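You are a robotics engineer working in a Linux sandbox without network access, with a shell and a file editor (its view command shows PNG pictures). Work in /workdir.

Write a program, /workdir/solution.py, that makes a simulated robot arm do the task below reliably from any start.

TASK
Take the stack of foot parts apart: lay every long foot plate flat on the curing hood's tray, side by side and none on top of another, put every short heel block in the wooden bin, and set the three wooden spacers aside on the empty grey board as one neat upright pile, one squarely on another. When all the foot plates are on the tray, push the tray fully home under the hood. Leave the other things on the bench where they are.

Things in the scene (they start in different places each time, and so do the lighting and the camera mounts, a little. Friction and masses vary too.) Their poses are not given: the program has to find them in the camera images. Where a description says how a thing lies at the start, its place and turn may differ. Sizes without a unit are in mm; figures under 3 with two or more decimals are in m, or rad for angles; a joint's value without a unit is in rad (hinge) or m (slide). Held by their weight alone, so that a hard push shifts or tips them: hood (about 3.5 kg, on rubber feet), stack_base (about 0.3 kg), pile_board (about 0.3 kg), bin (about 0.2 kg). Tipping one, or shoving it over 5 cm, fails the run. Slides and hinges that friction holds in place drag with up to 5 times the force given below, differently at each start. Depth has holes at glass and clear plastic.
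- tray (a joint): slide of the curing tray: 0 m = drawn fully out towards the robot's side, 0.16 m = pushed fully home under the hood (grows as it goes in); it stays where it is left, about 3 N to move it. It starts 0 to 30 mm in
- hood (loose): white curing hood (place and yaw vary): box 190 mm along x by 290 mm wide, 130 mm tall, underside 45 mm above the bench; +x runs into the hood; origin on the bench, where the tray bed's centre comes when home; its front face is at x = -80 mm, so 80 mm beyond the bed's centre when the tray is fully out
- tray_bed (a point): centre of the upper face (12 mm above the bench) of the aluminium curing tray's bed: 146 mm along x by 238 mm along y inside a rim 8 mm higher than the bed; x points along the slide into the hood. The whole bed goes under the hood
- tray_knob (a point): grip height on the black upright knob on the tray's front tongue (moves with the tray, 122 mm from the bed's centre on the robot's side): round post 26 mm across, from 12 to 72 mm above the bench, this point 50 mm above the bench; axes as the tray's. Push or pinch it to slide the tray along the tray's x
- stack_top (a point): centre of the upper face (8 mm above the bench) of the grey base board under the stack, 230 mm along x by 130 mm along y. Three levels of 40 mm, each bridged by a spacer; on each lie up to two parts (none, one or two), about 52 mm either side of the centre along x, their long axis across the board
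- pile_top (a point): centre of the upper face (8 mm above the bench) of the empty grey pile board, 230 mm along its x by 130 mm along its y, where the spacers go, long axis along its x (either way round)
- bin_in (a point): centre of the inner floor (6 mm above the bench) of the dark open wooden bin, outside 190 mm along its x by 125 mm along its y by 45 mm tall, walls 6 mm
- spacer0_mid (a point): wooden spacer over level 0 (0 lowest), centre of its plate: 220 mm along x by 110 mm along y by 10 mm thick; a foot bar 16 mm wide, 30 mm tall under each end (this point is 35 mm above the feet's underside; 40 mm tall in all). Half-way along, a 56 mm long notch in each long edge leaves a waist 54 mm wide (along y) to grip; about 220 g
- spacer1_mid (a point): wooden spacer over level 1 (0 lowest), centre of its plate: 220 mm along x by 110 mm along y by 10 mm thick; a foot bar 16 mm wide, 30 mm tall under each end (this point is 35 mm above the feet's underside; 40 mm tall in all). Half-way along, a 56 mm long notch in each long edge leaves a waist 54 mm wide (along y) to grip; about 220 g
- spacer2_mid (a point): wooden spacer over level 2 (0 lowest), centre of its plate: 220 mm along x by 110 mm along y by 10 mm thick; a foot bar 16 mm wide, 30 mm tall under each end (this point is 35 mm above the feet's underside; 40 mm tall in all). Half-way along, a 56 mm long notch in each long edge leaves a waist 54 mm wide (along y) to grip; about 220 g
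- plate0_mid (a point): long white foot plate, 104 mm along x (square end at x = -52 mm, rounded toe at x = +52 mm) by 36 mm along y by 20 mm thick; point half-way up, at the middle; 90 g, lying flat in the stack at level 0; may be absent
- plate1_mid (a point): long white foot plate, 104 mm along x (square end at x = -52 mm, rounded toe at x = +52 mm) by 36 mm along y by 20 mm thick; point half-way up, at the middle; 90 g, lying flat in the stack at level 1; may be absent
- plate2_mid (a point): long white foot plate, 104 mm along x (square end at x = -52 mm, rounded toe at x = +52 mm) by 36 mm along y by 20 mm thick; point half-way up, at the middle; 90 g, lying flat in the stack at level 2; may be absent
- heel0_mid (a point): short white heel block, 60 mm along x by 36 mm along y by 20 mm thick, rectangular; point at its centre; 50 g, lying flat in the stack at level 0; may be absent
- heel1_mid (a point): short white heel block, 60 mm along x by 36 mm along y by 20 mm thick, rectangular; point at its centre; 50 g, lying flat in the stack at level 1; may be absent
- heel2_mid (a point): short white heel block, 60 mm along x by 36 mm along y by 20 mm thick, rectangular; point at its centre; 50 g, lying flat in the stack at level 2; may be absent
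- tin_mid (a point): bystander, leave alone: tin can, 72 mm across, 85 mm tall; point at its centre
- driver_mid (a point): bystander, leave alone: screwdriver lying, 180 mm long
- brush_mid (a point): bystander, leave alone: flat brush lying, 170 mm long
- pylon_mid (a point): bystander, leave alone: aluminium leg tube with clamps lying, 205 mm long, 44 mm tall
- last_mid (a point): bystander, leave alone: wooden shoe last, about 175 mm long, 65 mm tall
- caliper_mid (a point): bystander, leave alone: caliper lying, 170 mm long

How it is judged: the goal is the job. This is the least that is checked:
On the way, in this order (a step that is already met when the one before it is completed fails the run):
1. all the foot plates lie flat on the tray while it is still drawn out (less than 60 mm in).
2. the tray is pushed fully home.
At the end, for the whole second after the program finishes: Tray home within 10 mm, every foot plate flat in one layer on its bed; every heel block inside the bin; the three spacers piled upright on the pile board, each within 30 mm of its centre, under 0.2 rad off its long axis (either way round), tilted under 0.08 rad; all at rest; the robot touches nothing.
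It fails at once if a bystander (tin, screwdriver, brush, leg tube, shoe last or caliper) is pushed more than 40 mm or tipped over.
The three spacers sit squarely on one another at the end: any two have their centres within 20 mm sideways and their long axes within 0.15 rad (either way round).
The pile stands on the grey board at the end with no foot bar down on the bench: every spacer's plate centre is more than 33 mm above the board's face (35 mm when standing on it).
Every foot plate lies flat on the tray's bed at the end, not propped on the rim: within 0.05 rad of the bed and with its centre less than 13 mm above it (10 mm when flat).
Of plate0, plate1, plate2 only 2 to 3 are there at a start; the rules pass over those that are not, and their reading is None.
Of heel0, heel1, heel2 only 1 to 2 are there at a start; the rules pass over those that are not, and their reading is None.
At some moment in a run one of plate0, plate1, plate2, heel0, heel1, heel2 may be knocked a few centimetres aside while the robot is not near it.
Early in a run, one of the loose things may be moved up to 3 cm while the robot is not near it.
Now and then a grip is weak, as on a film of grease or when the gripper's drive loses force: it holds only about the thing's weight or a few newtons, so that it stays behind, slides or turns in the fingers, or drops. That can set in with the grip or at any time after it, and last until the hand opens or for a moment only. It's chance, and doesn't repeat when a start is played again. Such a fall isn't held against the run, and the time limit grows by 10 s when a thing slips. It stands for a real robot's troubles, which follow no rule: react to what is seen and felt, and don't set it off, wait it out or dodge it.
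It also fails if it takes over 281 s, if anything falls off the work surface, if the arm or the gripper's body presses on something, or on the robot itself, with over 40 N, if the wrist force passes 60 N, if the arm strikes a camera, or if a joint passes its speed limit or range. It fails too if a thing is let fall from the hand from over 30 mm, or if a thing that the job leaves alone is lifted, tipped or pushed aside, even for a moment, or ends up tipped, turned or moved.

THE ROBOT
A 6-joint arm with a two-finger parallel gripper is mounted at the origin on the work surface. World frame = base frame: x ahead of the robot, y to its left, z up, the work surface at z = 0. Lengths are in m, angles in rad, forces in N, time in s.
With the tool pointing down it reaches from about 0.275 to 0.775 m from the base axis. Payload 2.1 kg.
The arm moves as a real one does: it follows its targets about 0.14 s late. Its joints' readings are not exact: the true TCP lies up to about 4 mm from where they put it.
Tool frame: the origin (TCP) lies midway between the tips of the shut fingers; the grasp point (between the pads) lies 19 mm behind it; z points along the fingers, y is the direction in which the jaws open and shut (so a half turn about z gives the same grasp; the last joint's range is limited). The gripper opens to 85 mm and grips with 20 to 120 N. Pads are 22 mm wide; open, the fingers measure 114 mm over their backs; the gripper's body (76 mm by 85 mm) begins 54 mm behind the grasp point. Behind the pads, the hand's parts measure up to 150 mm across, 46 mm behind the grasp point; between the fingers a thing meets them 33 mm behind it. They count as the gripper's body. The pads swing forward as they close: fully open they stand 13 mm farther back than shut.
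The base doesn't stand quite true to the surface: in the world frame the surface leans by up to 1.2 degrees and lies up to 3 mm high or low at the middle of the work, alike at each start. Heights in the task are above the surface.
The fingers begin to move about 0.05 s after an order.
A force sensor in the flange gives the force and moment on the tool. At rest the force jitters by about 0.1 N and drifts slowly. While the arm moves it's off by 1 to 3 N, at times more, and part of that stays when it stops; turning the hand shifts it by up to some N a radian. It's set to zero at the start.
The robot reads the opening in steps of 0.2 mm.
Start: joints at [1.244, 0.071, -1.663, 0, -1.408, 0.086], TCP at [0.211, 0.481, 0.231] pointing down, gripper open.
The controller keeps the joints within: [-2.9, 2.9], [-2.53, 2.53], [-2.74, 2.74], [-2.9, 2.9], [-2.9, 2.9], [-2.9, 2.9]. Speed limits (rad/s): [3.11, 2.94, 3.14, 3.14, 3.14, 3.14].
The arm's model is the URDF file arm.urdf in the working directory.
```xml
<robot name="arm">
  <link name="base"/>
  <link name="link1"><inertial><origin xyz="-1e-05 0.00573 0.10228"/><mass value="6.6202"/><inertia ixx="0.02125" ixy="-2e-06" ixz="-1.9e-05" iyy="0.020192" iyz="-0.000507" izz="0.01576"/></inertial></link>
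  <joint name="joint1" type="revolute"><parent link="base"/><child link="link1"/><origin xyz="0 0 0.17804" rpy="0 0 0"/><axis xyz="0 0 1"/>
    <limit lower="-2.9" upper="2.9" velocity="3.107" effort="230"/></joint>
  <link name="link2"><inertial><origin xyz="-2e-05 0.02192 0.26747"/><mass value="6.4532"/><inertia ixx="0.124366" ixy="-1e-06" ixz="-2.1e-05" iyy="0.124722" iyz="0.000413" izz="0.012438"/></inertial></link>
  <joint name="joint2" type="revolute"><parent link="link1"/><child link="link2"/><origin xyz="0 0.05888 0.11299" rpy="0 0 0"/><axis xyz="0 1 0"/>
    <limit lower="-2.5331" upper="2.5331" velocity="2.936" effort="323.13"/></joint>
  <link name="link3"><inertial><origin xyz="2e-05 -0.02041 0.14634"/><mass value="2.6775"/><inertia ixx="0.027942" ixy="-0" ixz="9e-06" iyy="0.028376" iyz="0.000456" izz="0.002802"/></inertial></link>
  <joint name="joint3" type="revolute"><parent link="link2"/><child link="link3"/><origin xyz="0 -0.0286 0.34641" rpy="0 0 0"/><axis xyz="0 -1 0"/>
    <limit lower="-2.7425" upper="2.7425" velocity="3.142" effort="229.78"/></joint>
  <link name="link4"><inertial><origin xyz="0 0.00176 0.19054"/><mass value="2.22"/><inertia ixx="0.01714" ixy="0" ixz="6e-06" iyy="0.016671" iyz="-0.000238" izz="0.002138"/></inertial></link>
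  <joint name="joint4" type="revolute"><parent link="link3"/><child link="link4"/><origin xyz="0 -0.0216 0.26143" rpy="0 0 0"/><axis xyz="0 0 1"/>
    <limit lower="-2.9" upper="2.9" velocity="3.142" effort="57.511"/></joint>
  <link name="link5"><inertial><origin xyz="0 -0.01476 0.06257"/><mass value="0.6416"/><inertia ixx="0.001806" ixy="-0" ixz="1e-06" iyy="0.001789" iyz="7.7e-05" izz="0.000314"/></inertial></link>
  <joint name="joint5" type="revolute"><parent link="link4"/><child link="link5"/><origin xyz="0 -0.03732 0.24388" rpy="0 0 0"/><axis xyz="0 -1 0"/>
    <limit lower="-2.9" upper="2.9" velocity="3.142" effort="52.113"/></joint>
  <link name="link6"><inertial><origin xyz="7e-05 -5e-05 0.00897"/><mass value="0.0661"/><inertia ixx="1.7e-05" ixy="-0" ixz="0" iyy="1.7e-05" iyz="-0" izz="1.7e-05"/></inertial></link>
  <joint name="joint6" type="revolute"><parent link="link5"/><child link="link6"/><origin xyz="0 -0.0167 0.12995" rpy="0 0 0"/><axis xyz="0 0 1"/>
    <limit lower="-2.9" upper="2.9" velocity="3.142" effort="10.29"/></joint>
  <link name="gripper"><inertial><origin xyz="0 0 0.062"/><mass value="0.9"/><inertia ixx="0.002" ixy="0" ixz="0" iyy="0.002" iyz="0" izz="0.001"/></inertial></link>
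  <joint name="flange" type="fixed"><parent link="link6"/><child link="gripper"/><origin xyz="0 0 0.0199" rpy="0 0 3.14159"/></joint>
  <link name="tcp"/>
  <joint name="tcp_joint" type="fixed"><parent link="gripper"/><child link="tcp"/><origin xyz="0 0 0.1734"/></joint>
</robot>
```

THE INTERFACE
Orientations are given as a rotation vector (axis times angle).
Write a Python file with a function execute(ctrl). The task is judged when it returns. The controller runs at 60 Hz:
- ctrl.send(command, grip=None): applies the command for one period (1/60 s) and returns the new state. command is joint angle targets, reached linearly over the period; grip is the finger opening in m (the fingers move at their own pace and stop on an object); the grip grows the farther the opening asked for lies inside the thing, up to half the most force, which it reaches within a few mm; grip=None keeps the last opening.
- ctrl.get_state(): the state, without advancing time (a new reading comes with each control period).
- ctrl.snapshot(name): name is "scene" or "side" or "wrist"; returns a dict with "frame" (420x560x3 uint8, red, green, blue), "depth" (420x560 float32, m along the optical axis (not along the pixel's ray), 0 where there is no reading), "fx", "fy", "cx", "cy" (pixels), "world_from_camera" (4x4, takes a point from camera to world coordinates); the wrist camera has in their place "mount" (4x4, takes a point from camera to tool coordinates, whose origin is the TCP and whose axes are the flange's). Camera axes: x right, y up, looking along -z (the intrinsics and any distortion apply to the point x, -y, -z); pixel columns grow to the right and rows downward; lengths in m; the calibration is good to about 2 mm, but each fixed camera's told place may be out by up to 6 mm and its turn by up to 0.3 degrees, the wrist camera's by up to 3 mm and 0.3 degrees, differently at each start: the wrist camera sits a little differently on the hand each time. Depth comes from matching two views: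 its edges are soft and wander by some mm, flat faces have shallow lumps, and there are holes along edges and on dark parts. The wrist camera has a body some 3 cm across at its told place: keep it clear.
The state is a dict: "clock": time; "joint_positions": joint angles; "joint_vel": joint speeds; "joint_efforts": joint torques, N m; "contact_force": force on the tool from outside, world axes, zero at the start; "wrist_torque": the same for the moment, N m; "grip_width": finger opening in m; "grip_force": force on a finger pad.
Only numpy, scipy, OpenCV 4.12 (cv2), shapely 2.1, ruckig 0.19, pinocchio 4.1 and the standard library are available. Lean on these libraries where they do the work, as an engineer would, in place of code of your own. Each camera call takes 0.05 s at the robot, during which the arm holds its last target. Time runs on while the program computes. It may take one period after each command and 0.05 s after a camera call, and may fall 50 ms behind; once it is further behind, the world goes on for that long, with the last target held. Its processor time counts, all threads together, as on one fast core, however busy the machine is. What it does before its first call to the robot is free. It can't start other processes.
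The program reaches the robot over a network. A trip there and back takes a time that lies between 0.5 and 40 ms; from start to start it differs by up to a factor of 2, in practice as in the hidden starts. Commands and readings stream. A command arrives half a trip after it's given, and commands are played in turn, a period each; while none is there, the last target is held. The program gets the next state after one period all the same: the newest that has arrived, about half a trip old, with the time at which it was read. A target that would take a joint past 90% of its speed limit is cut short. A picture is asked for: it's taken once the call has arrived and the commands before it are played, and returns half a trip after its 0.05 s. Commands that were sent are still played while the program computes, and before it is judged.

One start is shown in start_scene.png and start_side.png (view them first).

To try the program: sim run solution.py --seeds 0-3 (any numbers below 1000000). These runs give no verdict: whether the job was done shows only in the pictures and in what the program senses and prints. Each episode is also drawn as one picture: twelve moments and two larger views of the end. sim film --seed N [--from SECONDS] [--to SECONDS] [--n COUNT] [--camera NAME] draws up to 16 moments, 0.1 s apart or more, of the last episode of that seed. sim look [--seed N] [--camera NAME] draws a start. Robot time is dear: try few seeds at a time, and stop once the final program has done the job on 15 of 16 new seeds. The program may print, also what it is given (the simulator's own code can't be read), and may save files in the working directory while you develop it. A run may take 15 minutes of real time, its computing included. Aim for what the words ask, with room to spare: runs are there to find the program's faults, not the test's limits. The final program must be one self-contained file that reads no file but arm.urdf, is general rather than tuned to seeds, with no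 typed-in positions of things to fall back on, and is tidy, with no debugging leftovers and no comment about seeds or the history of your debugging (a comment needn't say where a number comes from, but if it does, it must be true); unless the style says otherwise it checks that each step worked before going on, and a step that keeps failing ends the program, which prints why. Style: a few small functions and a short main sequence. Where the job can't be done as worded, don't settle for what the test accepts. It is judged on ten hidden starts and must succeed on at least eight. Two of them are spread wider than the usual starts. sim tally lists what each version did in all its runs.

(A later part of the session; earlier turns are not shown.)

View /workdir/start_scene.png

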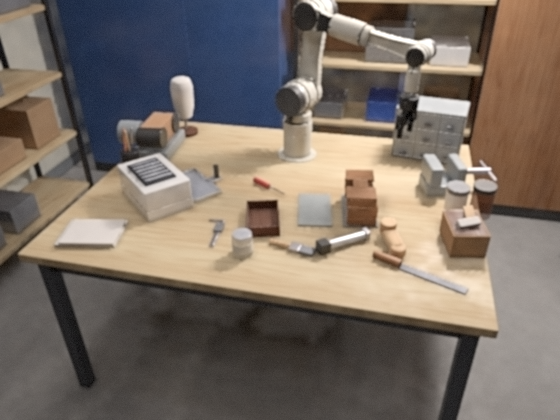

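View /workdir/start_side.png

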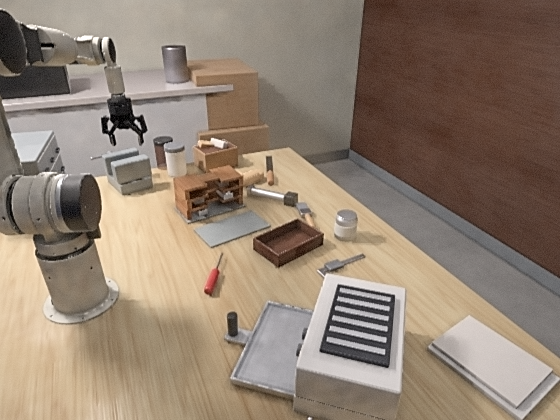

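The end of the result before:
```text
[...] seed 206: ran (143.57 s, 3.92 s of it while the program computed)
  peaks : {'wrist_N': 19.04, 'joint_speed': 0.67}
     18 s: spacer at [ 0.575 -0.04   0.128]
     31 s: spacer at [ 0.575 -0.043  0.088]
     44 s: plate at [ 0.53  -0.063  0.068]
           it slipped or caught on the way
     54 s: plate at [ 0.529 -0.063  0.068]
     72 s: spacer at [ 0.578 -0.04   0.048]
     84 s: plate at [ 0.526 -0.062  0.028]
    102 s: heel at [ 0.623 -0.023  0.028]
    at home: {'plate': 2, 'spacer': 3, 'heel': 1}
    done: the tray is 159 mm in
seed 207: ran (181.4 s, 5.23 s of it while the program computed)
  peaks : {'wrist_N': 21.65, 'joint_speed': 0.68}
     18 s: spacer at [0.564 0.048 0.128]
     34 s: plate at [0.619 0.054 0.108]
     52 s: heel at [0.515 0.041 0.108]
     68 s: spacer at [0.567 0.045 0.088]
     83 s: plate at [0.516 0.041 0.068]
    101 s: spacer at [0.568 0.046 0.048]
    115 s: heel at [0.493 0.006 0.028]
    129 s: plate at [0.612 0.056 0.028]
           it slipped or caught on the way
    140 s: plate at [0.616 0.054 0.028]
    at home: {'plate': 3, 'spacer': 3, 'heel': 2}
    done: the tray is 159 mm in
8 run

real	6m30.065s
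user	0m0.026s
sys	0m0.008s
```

```bash
cd /workdir; sim run solution.py --seeds 208-215 > log9.txt; grep -v -E "printed|drawn" log9.txt | sed 's/(forces smoothed.*limit)//'; python3 - <<'E'
import cv2,numpy as np,glob
for name,r in (('m.png',range(200,208)),('m2.png',range(208,216))):
    im=[cv2.resize(cv2.imread(glob.glob(f'pics/film_*_{i}.png')[0])[675+90:,600+110:1200-80],None,fx=1.2,fy=1.2,interpolation=cv2.INTER_CUBIC) for i in r]
    cv2.imwrite(name,np.vstack([np.hstack(im[:4]),np.hstack(im[4:])]))
E
```

View /workdir/m.png

View /workdir/m2.png

```text
seed 208: ran (164.83 s, 6.32 s of it while the program computed)
  peaks : {'wrist_N': 15.38, 'joint_speed': 0.68}
     10 s: spacer at [0.493 0.314 0.128]
     25 s: plate at [0.444 0.292 0.108]
     44 s: spacer at [0.489 0.307 0.088]
     57 s: plate at [0.442 0.296 0.068]
     76 s: heel at [0.542 0.326 0.068]
     93 s: spacer at [0.493 0.308 0.048]
    105 s: plate at [0.489 0.274 0.028]
    124 s: heel at [0.442 0.295 0.028]
    at home: {'plate': 3, 'spacer': 3, 'heel': 2}
    done: the tray is 160 mm in
seed 209: ran (159.02 s, 5.04 s of it while the program computed)
  peaks : {'wrist_N': 12.99, 'joint_speed': 0.67}
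     18 s: spacer at [0.62  0.069 0.128]
     33 s: plate at [0.662 0.099 0.108]
     49 s: spacer at [0.619 0.069 0.088]
     62 s: heel at [0.663 0.099 0.068]
           it slipped or caught on the way
     72 s: heel at [0.664 0.098 0.068]
     88 s: spacer at [0.62  0.071 0.048]
    101 s: plate at [0.664 0.09  0.028]
    117 s: heel at [0.577 0.036 0.028]
    at home: {'plate': 2, 'spacer': 3, 'heel': 2}
    done: the tray is 160 mm in
seed 210: ran (171.49 s, 5.26 s of it while the program computed)
  peaks : {'wrist_N': 20.3, 'joint_speed': 0.7}
     18 s: spacer at [0.497 0.108 0.128]
     31 s: plate at [0.448 0.085 0.108]
     49 s: heel at [0.546 0.123 0.108]
     65 s: spacer at [0.494 0.104 0.088]
     78 s: plate at [0.447 0.084 0.068]
     96 s: heel at [0.546 0.124 0.068]
    112 s: spacer at [0.497 0.104 0.048]
    129 s: plate at [ 0.419 -0.323  0.032]
           nothing to move there after all
    137 s: plate at [ 0.355 -0.387  0.032]
           nothing to move there after all
    144 s: plate at [ 0.354 -0.387  0.032]
           nothing to move there after all
    at home: {'plate': 2, 'spacer': 3, 'heel': 2}
    done: the tray is 159 mm in
seed 211: ran (141.32 s, 3.87 s of it while the program computed)
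  peaks : {'wrist_N': 23.24, 'joint_speed': 0.68}
     18 s: spacer at [ 0.642 -0.002  0.128]
     34 s: plate at [ 0.593 -0.019  0.108]
     52 s: heel at [0.682 0.05  0.108]
     67 s: spacer at [ 0.642 -0.003  0.088]
     83 s: spacer at [ 0.645 -0.003  0.048]
     99 s: plate at [0.694 0.017 0.028]
    at home: {'plate': 2, 'spacer': 3, 'heel': 1}
    done: the tray is 158 mm in
seed 212: ran (134.49 s, 4.46 s of it while the program computed)
  peaks : {'wrist_N': 17.55, 'joint_speed': 0.68}
     10 s: spacer at [0.616 0.151 0.127]
     24 s: spacer at [0.614 0.147 0.087]
     38 s: plate at [0.565 0.132 0.067]
     56 s: spacer at [0.618 0.147 0.048]
     69 s: plate at [0.564 0.135 0.028]
     88 s: heel at [0.667 0.164 0.028]
    106 s: plate at [ 0.376 -0.397  0.031]
           nothing to move there after all
    at home: {'plate': 2, 'spacer': 3, 'heel': 1}
    done: the tray is 160 mm in
seed 213: ran (150.6 s, 4.3 s of it while the program computed)
  peaks : {'wrist_N': 23.9, 'joint_speed': 0.65}
     10 s: spacer at [0.432 0.272 0.128]
     26 s: plate at [0.484 0.265 0.108]
     44 s: heel at [0.378 0.285 0.108]
     60 s: spacer at [0.433 0.271 0.088]
     76 s: plate at [0.38  0.284 0.068]
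     95 s: spacer at [0.432 0.273 0.048]
    109 s: plate at [0.484 0.265 0.028]
    at home: {'plate': 3, 'spacer': 3, 'heel': 1}
    done: the tray is 160 mm in
seed 214: ran (156.64 s, 4.42 s of it while the program computed)
  peaks : {'wrist_N': 24.16, 'joint_speed': 0.68}
     18 s: spacer at [0.603 0.07  0.128]
     34 s: plate at [0.653 0.078 0.108]
     53 s: spacer at [0.603 0.064 0.088]
     69 s: plate at [0.553 0.051 0.068]
     86 s: heel at [0.618 0.083 0.068]
    102 s: spacer at [0.598 0.069 0.048]
    117 s: heel at [0.652 0.079 0.028]
    at home: {'plate': 2, 'spacer': 3, 'heel': 2}
    done: the tray is 160 mm in
seed 215: ran (171.65 s, 4.88 s of it while the program computed)
  peaks : {'wrist_N': 15.88, 'joint_speed': 0.68}
     18 s: spacer at [0.54  0.016 0.127]
           it slipped or caught on the way
     28 s: spacer at [0.539 0.017 0.127]
           it slipped or caught on the way
     37 s: spacer at [0.537 0.024 0.127]
     54 s: plate at [0.49  0.006 0.107]
     70 s: heel at [0.59  0.034 0.108]
     85 s: spacer at [0.541 0.018 0.088]
    102 s: heel at [0.591 0.03  0.068]
    115 s: spacer at [0.542 0.018 0.048]
    131 s: plate at [ 0.601 -0.026  0.028]
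    at home: {'plate': 2, 'spacer': 3, 'heel': 2}
    done: the tray is 161 mm in
8 run
```

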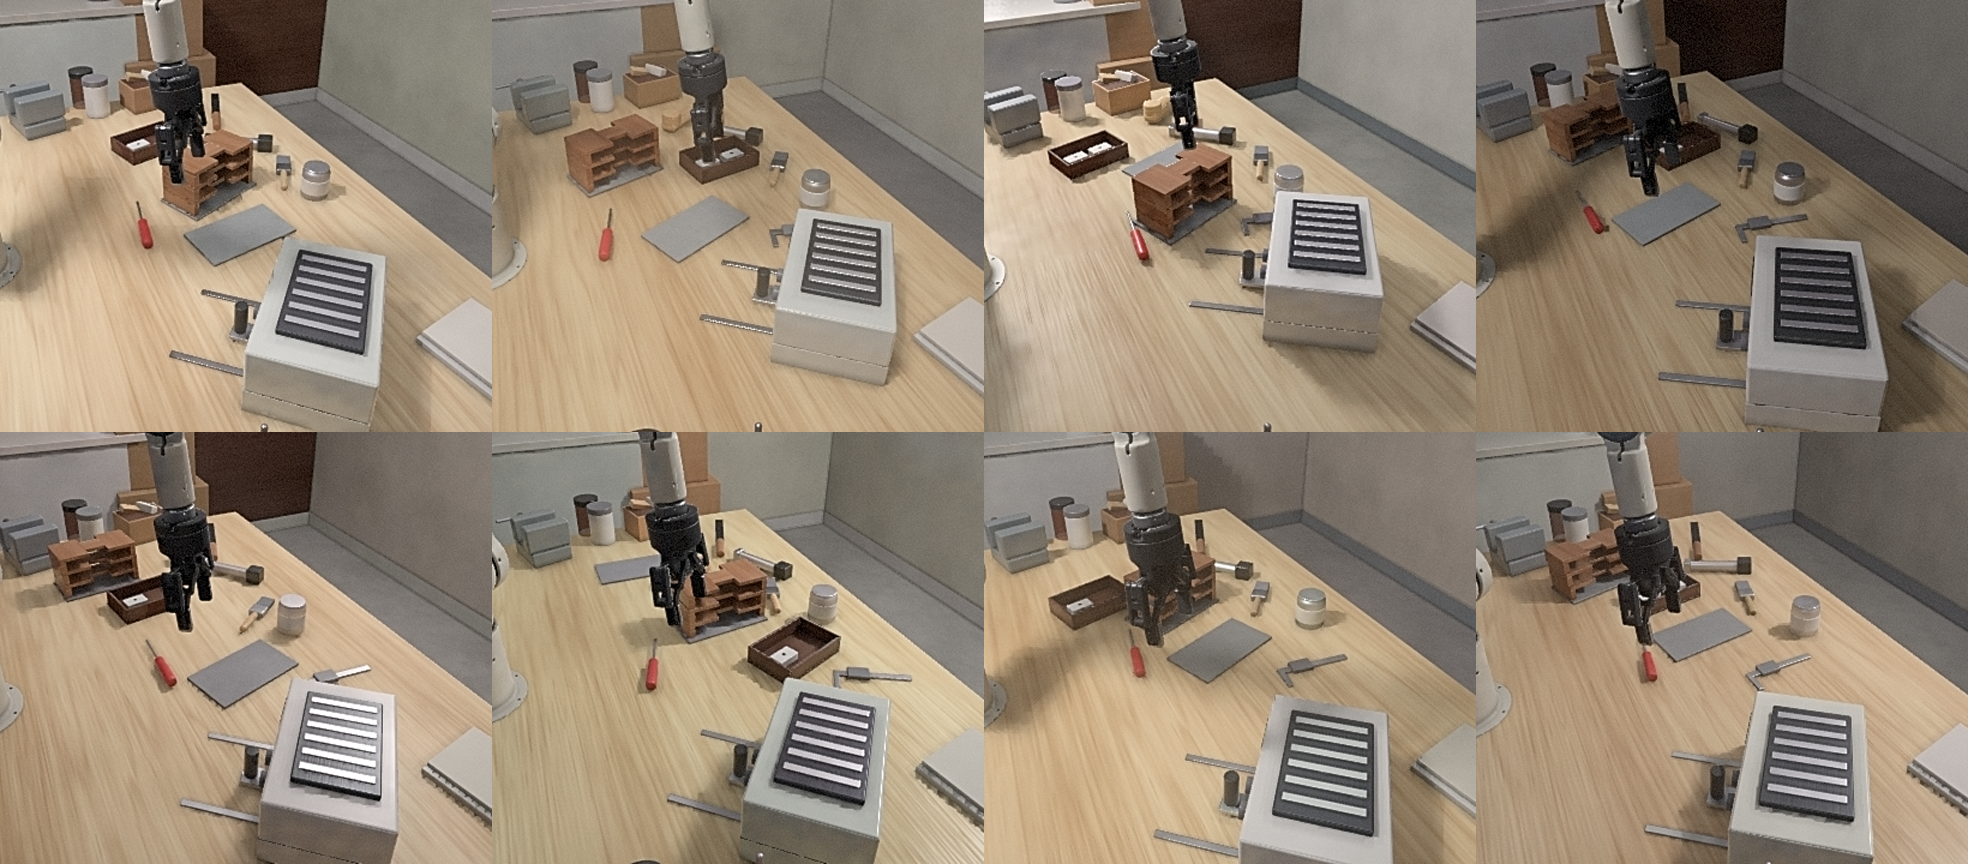

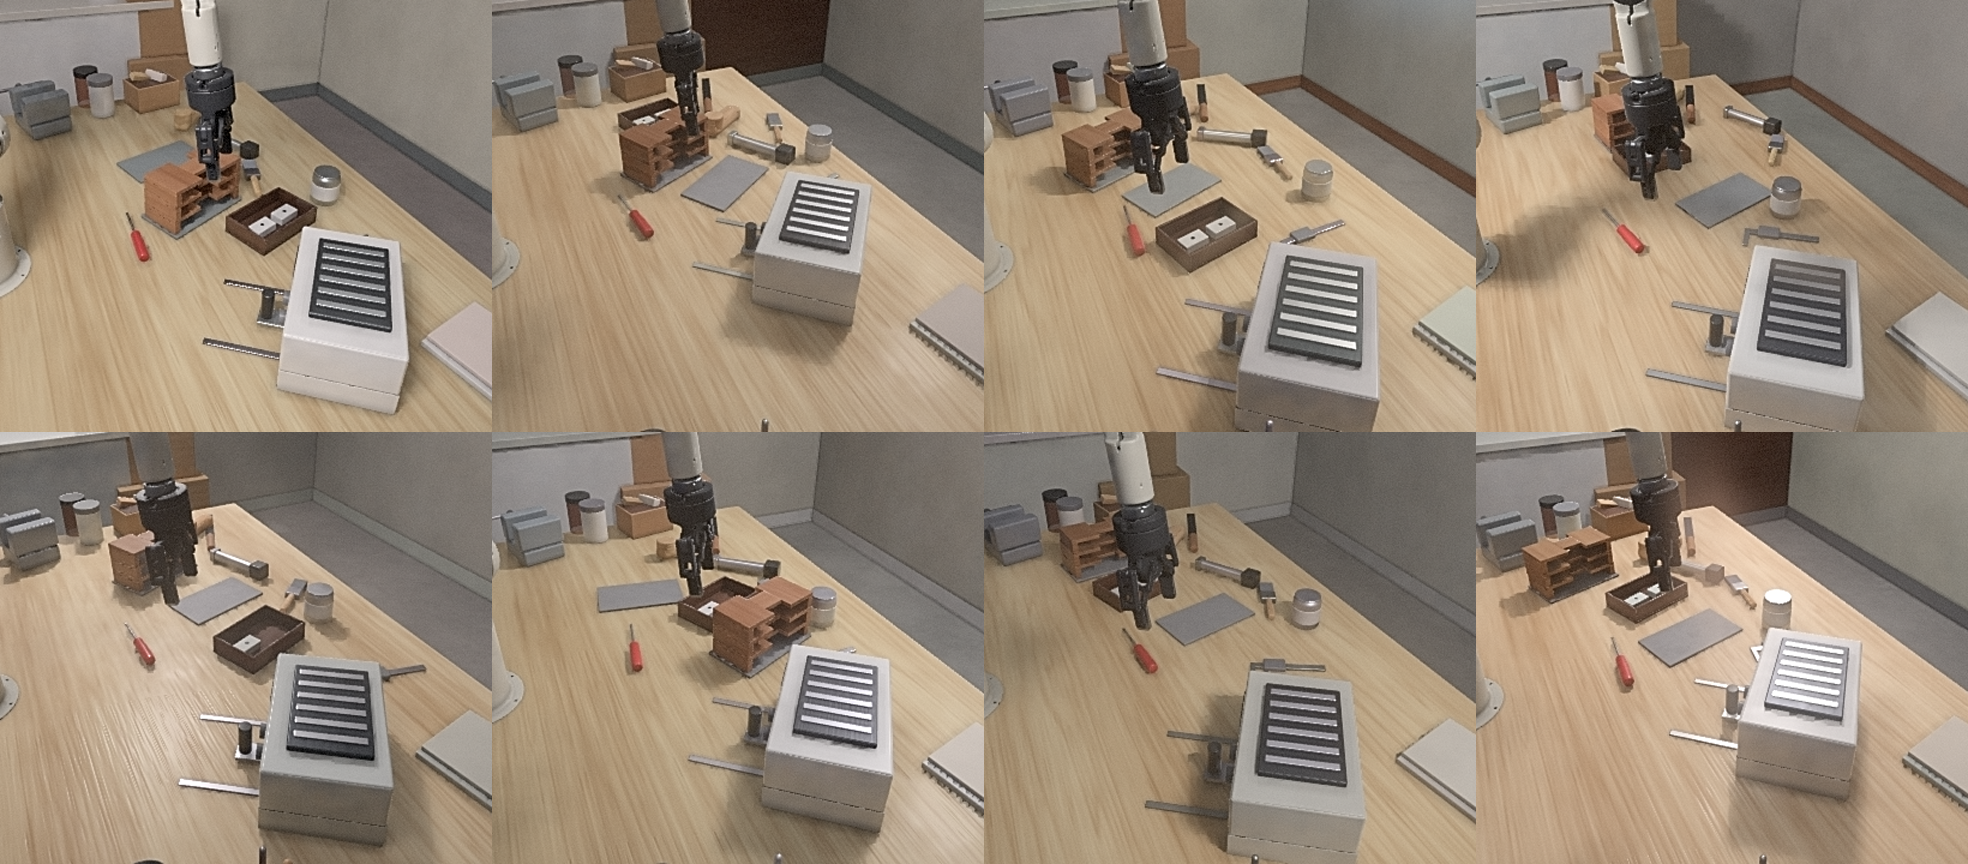

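```bash
cd /workdir; python3 - <<'E'
import re,subprocess,cv2,numpy as np
T={int(a):float(b) for a,b in re.findall(r'seed (\d+): ran \(([\d.]+)',open('log8.txt').read()+open('log9.txt').read())}
ims=[]
for s,t in sorted(T.items()):
    o=subprocess.run(f'sim film --seed {s} --from {t-14.2:.1f} --to {t-14:.1f} --n 2 --camera wrist',shell=True,capture_output=True,text=True).stdout
    im=cv2.imread(o.split('picture: ')[1].strip()); h=im.shape[0]; im=cv2.resize(im[:,:h*4//3],(480,360)); cv2.putText(im,str(s),(5,350),0,.9,(0,255,255),2); ims.append(im)
cv2.imwrite('m.png',np.vstack([np.hstack(ims[i:i+4]) for i in range(0,16,4)]))
E
sim tally; grep -c "slipped" log8.txt log9.txt; grep -n -i -E "seed|debug|open\(" solution.py; python3 -m pyflakes solution.py 2>&1 | head -3
```

View /workdir/m.png

```text
version 1, dev/cap.py: 1 runs, on seeds 1; peak wrist force 2 N, highest fall 0 mm, largest shift of a thing to be left alone 0 mm
version 2, dev/t.py: 2 runs, on seeds 2-3; peak wrist force 24 N, highest fall 0 mm, largest shift of a thing to be left alone 0 mm
version 3, dev/t.py: 1 runs, on seeds 2; peak wrist force 22 N, highest fall 0 mm, largest shift of a thing to be left alone 0 mm
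version 4, dev/t.py: 4 runs, on seeds 3-6; peak wrist force 61 N, highest fall 18 mm, largest shift of a thing to be left alone 0 mm
version 5, dev/t.py: 4 runs, on seeds 4-7; peak wrist force 22 N, highest fall 0 mm, largest shift of a thing to be left alone 0 mm
version 6, dev/tdrop.py: 2 runs, on seeds 8-9; peak wrist force 16 N, highest fall 106 mm, largest shift of a thing to be left alone 25 mm
version 7, dev/tdrop.py: 4 runs, on seeds 9-12; peak wrist force 24 N, highest fall 98 mm, largest shift of a thing to be left alone 28 mm
version 8, solution.py: 8 runs, on seeds 100-107; peak wrist force 29 N, highest fall 4 mm, largest shift of a thing to be left alone 0 mm
version 9, dev/t.py: 2 runs, on seeds 100,106; peak wrist force 25 N, highest fall 0 mm, largest shift of a thing to be left alone 0 mm
version 10, solution.py as it stands: 16 runs, on seeds 200-215; peak wrist force 24 N, highest fall 2 mm, largest shift of a thing to be left alone 0 mm
log8.txt:6
log9.txt:3
```

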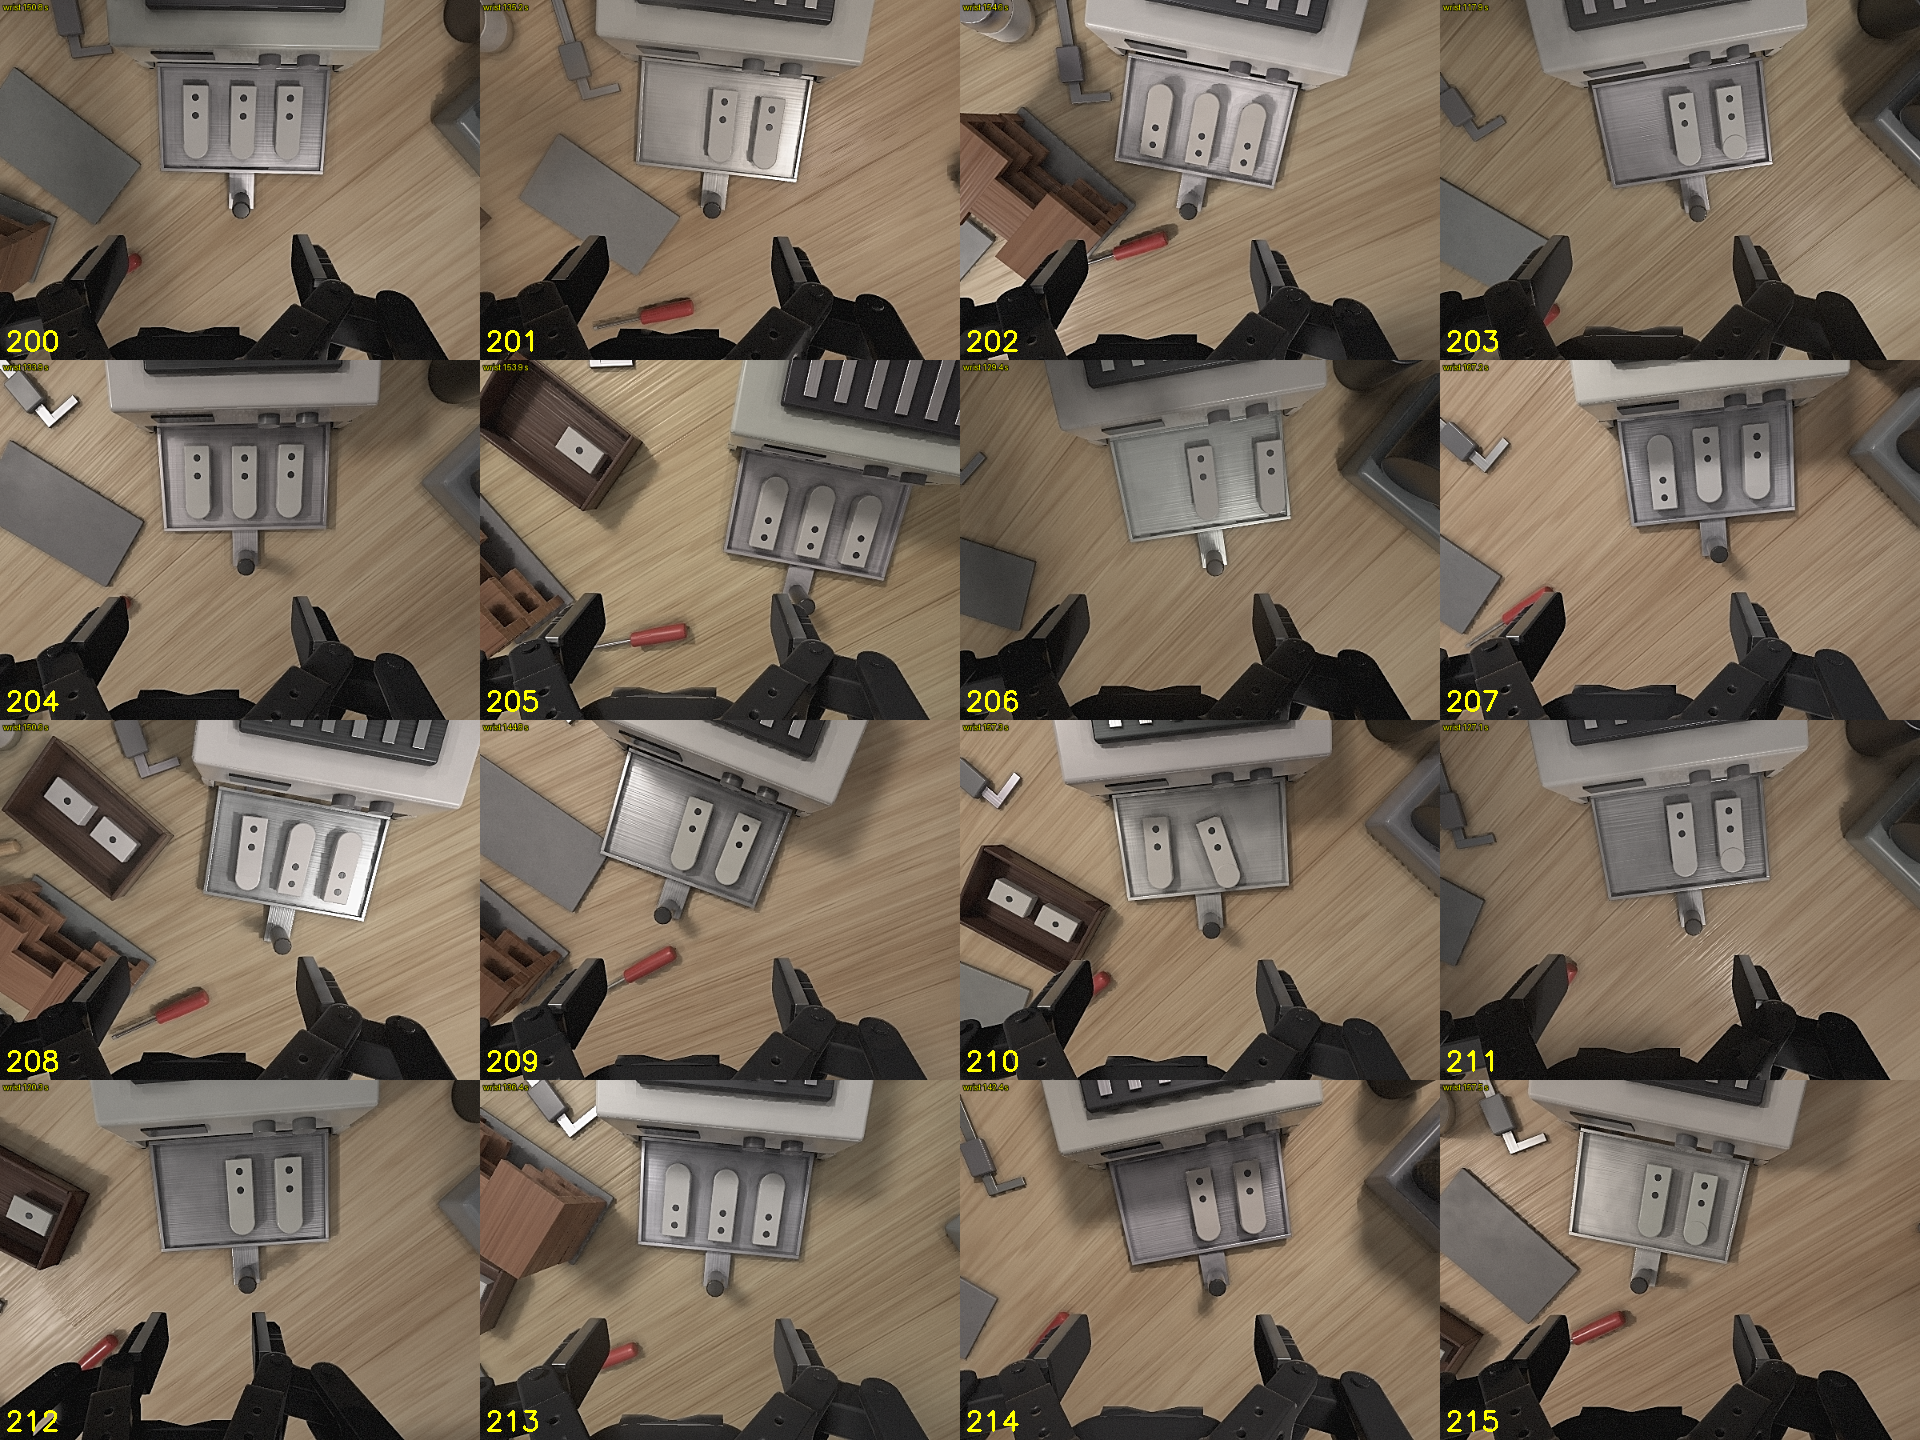

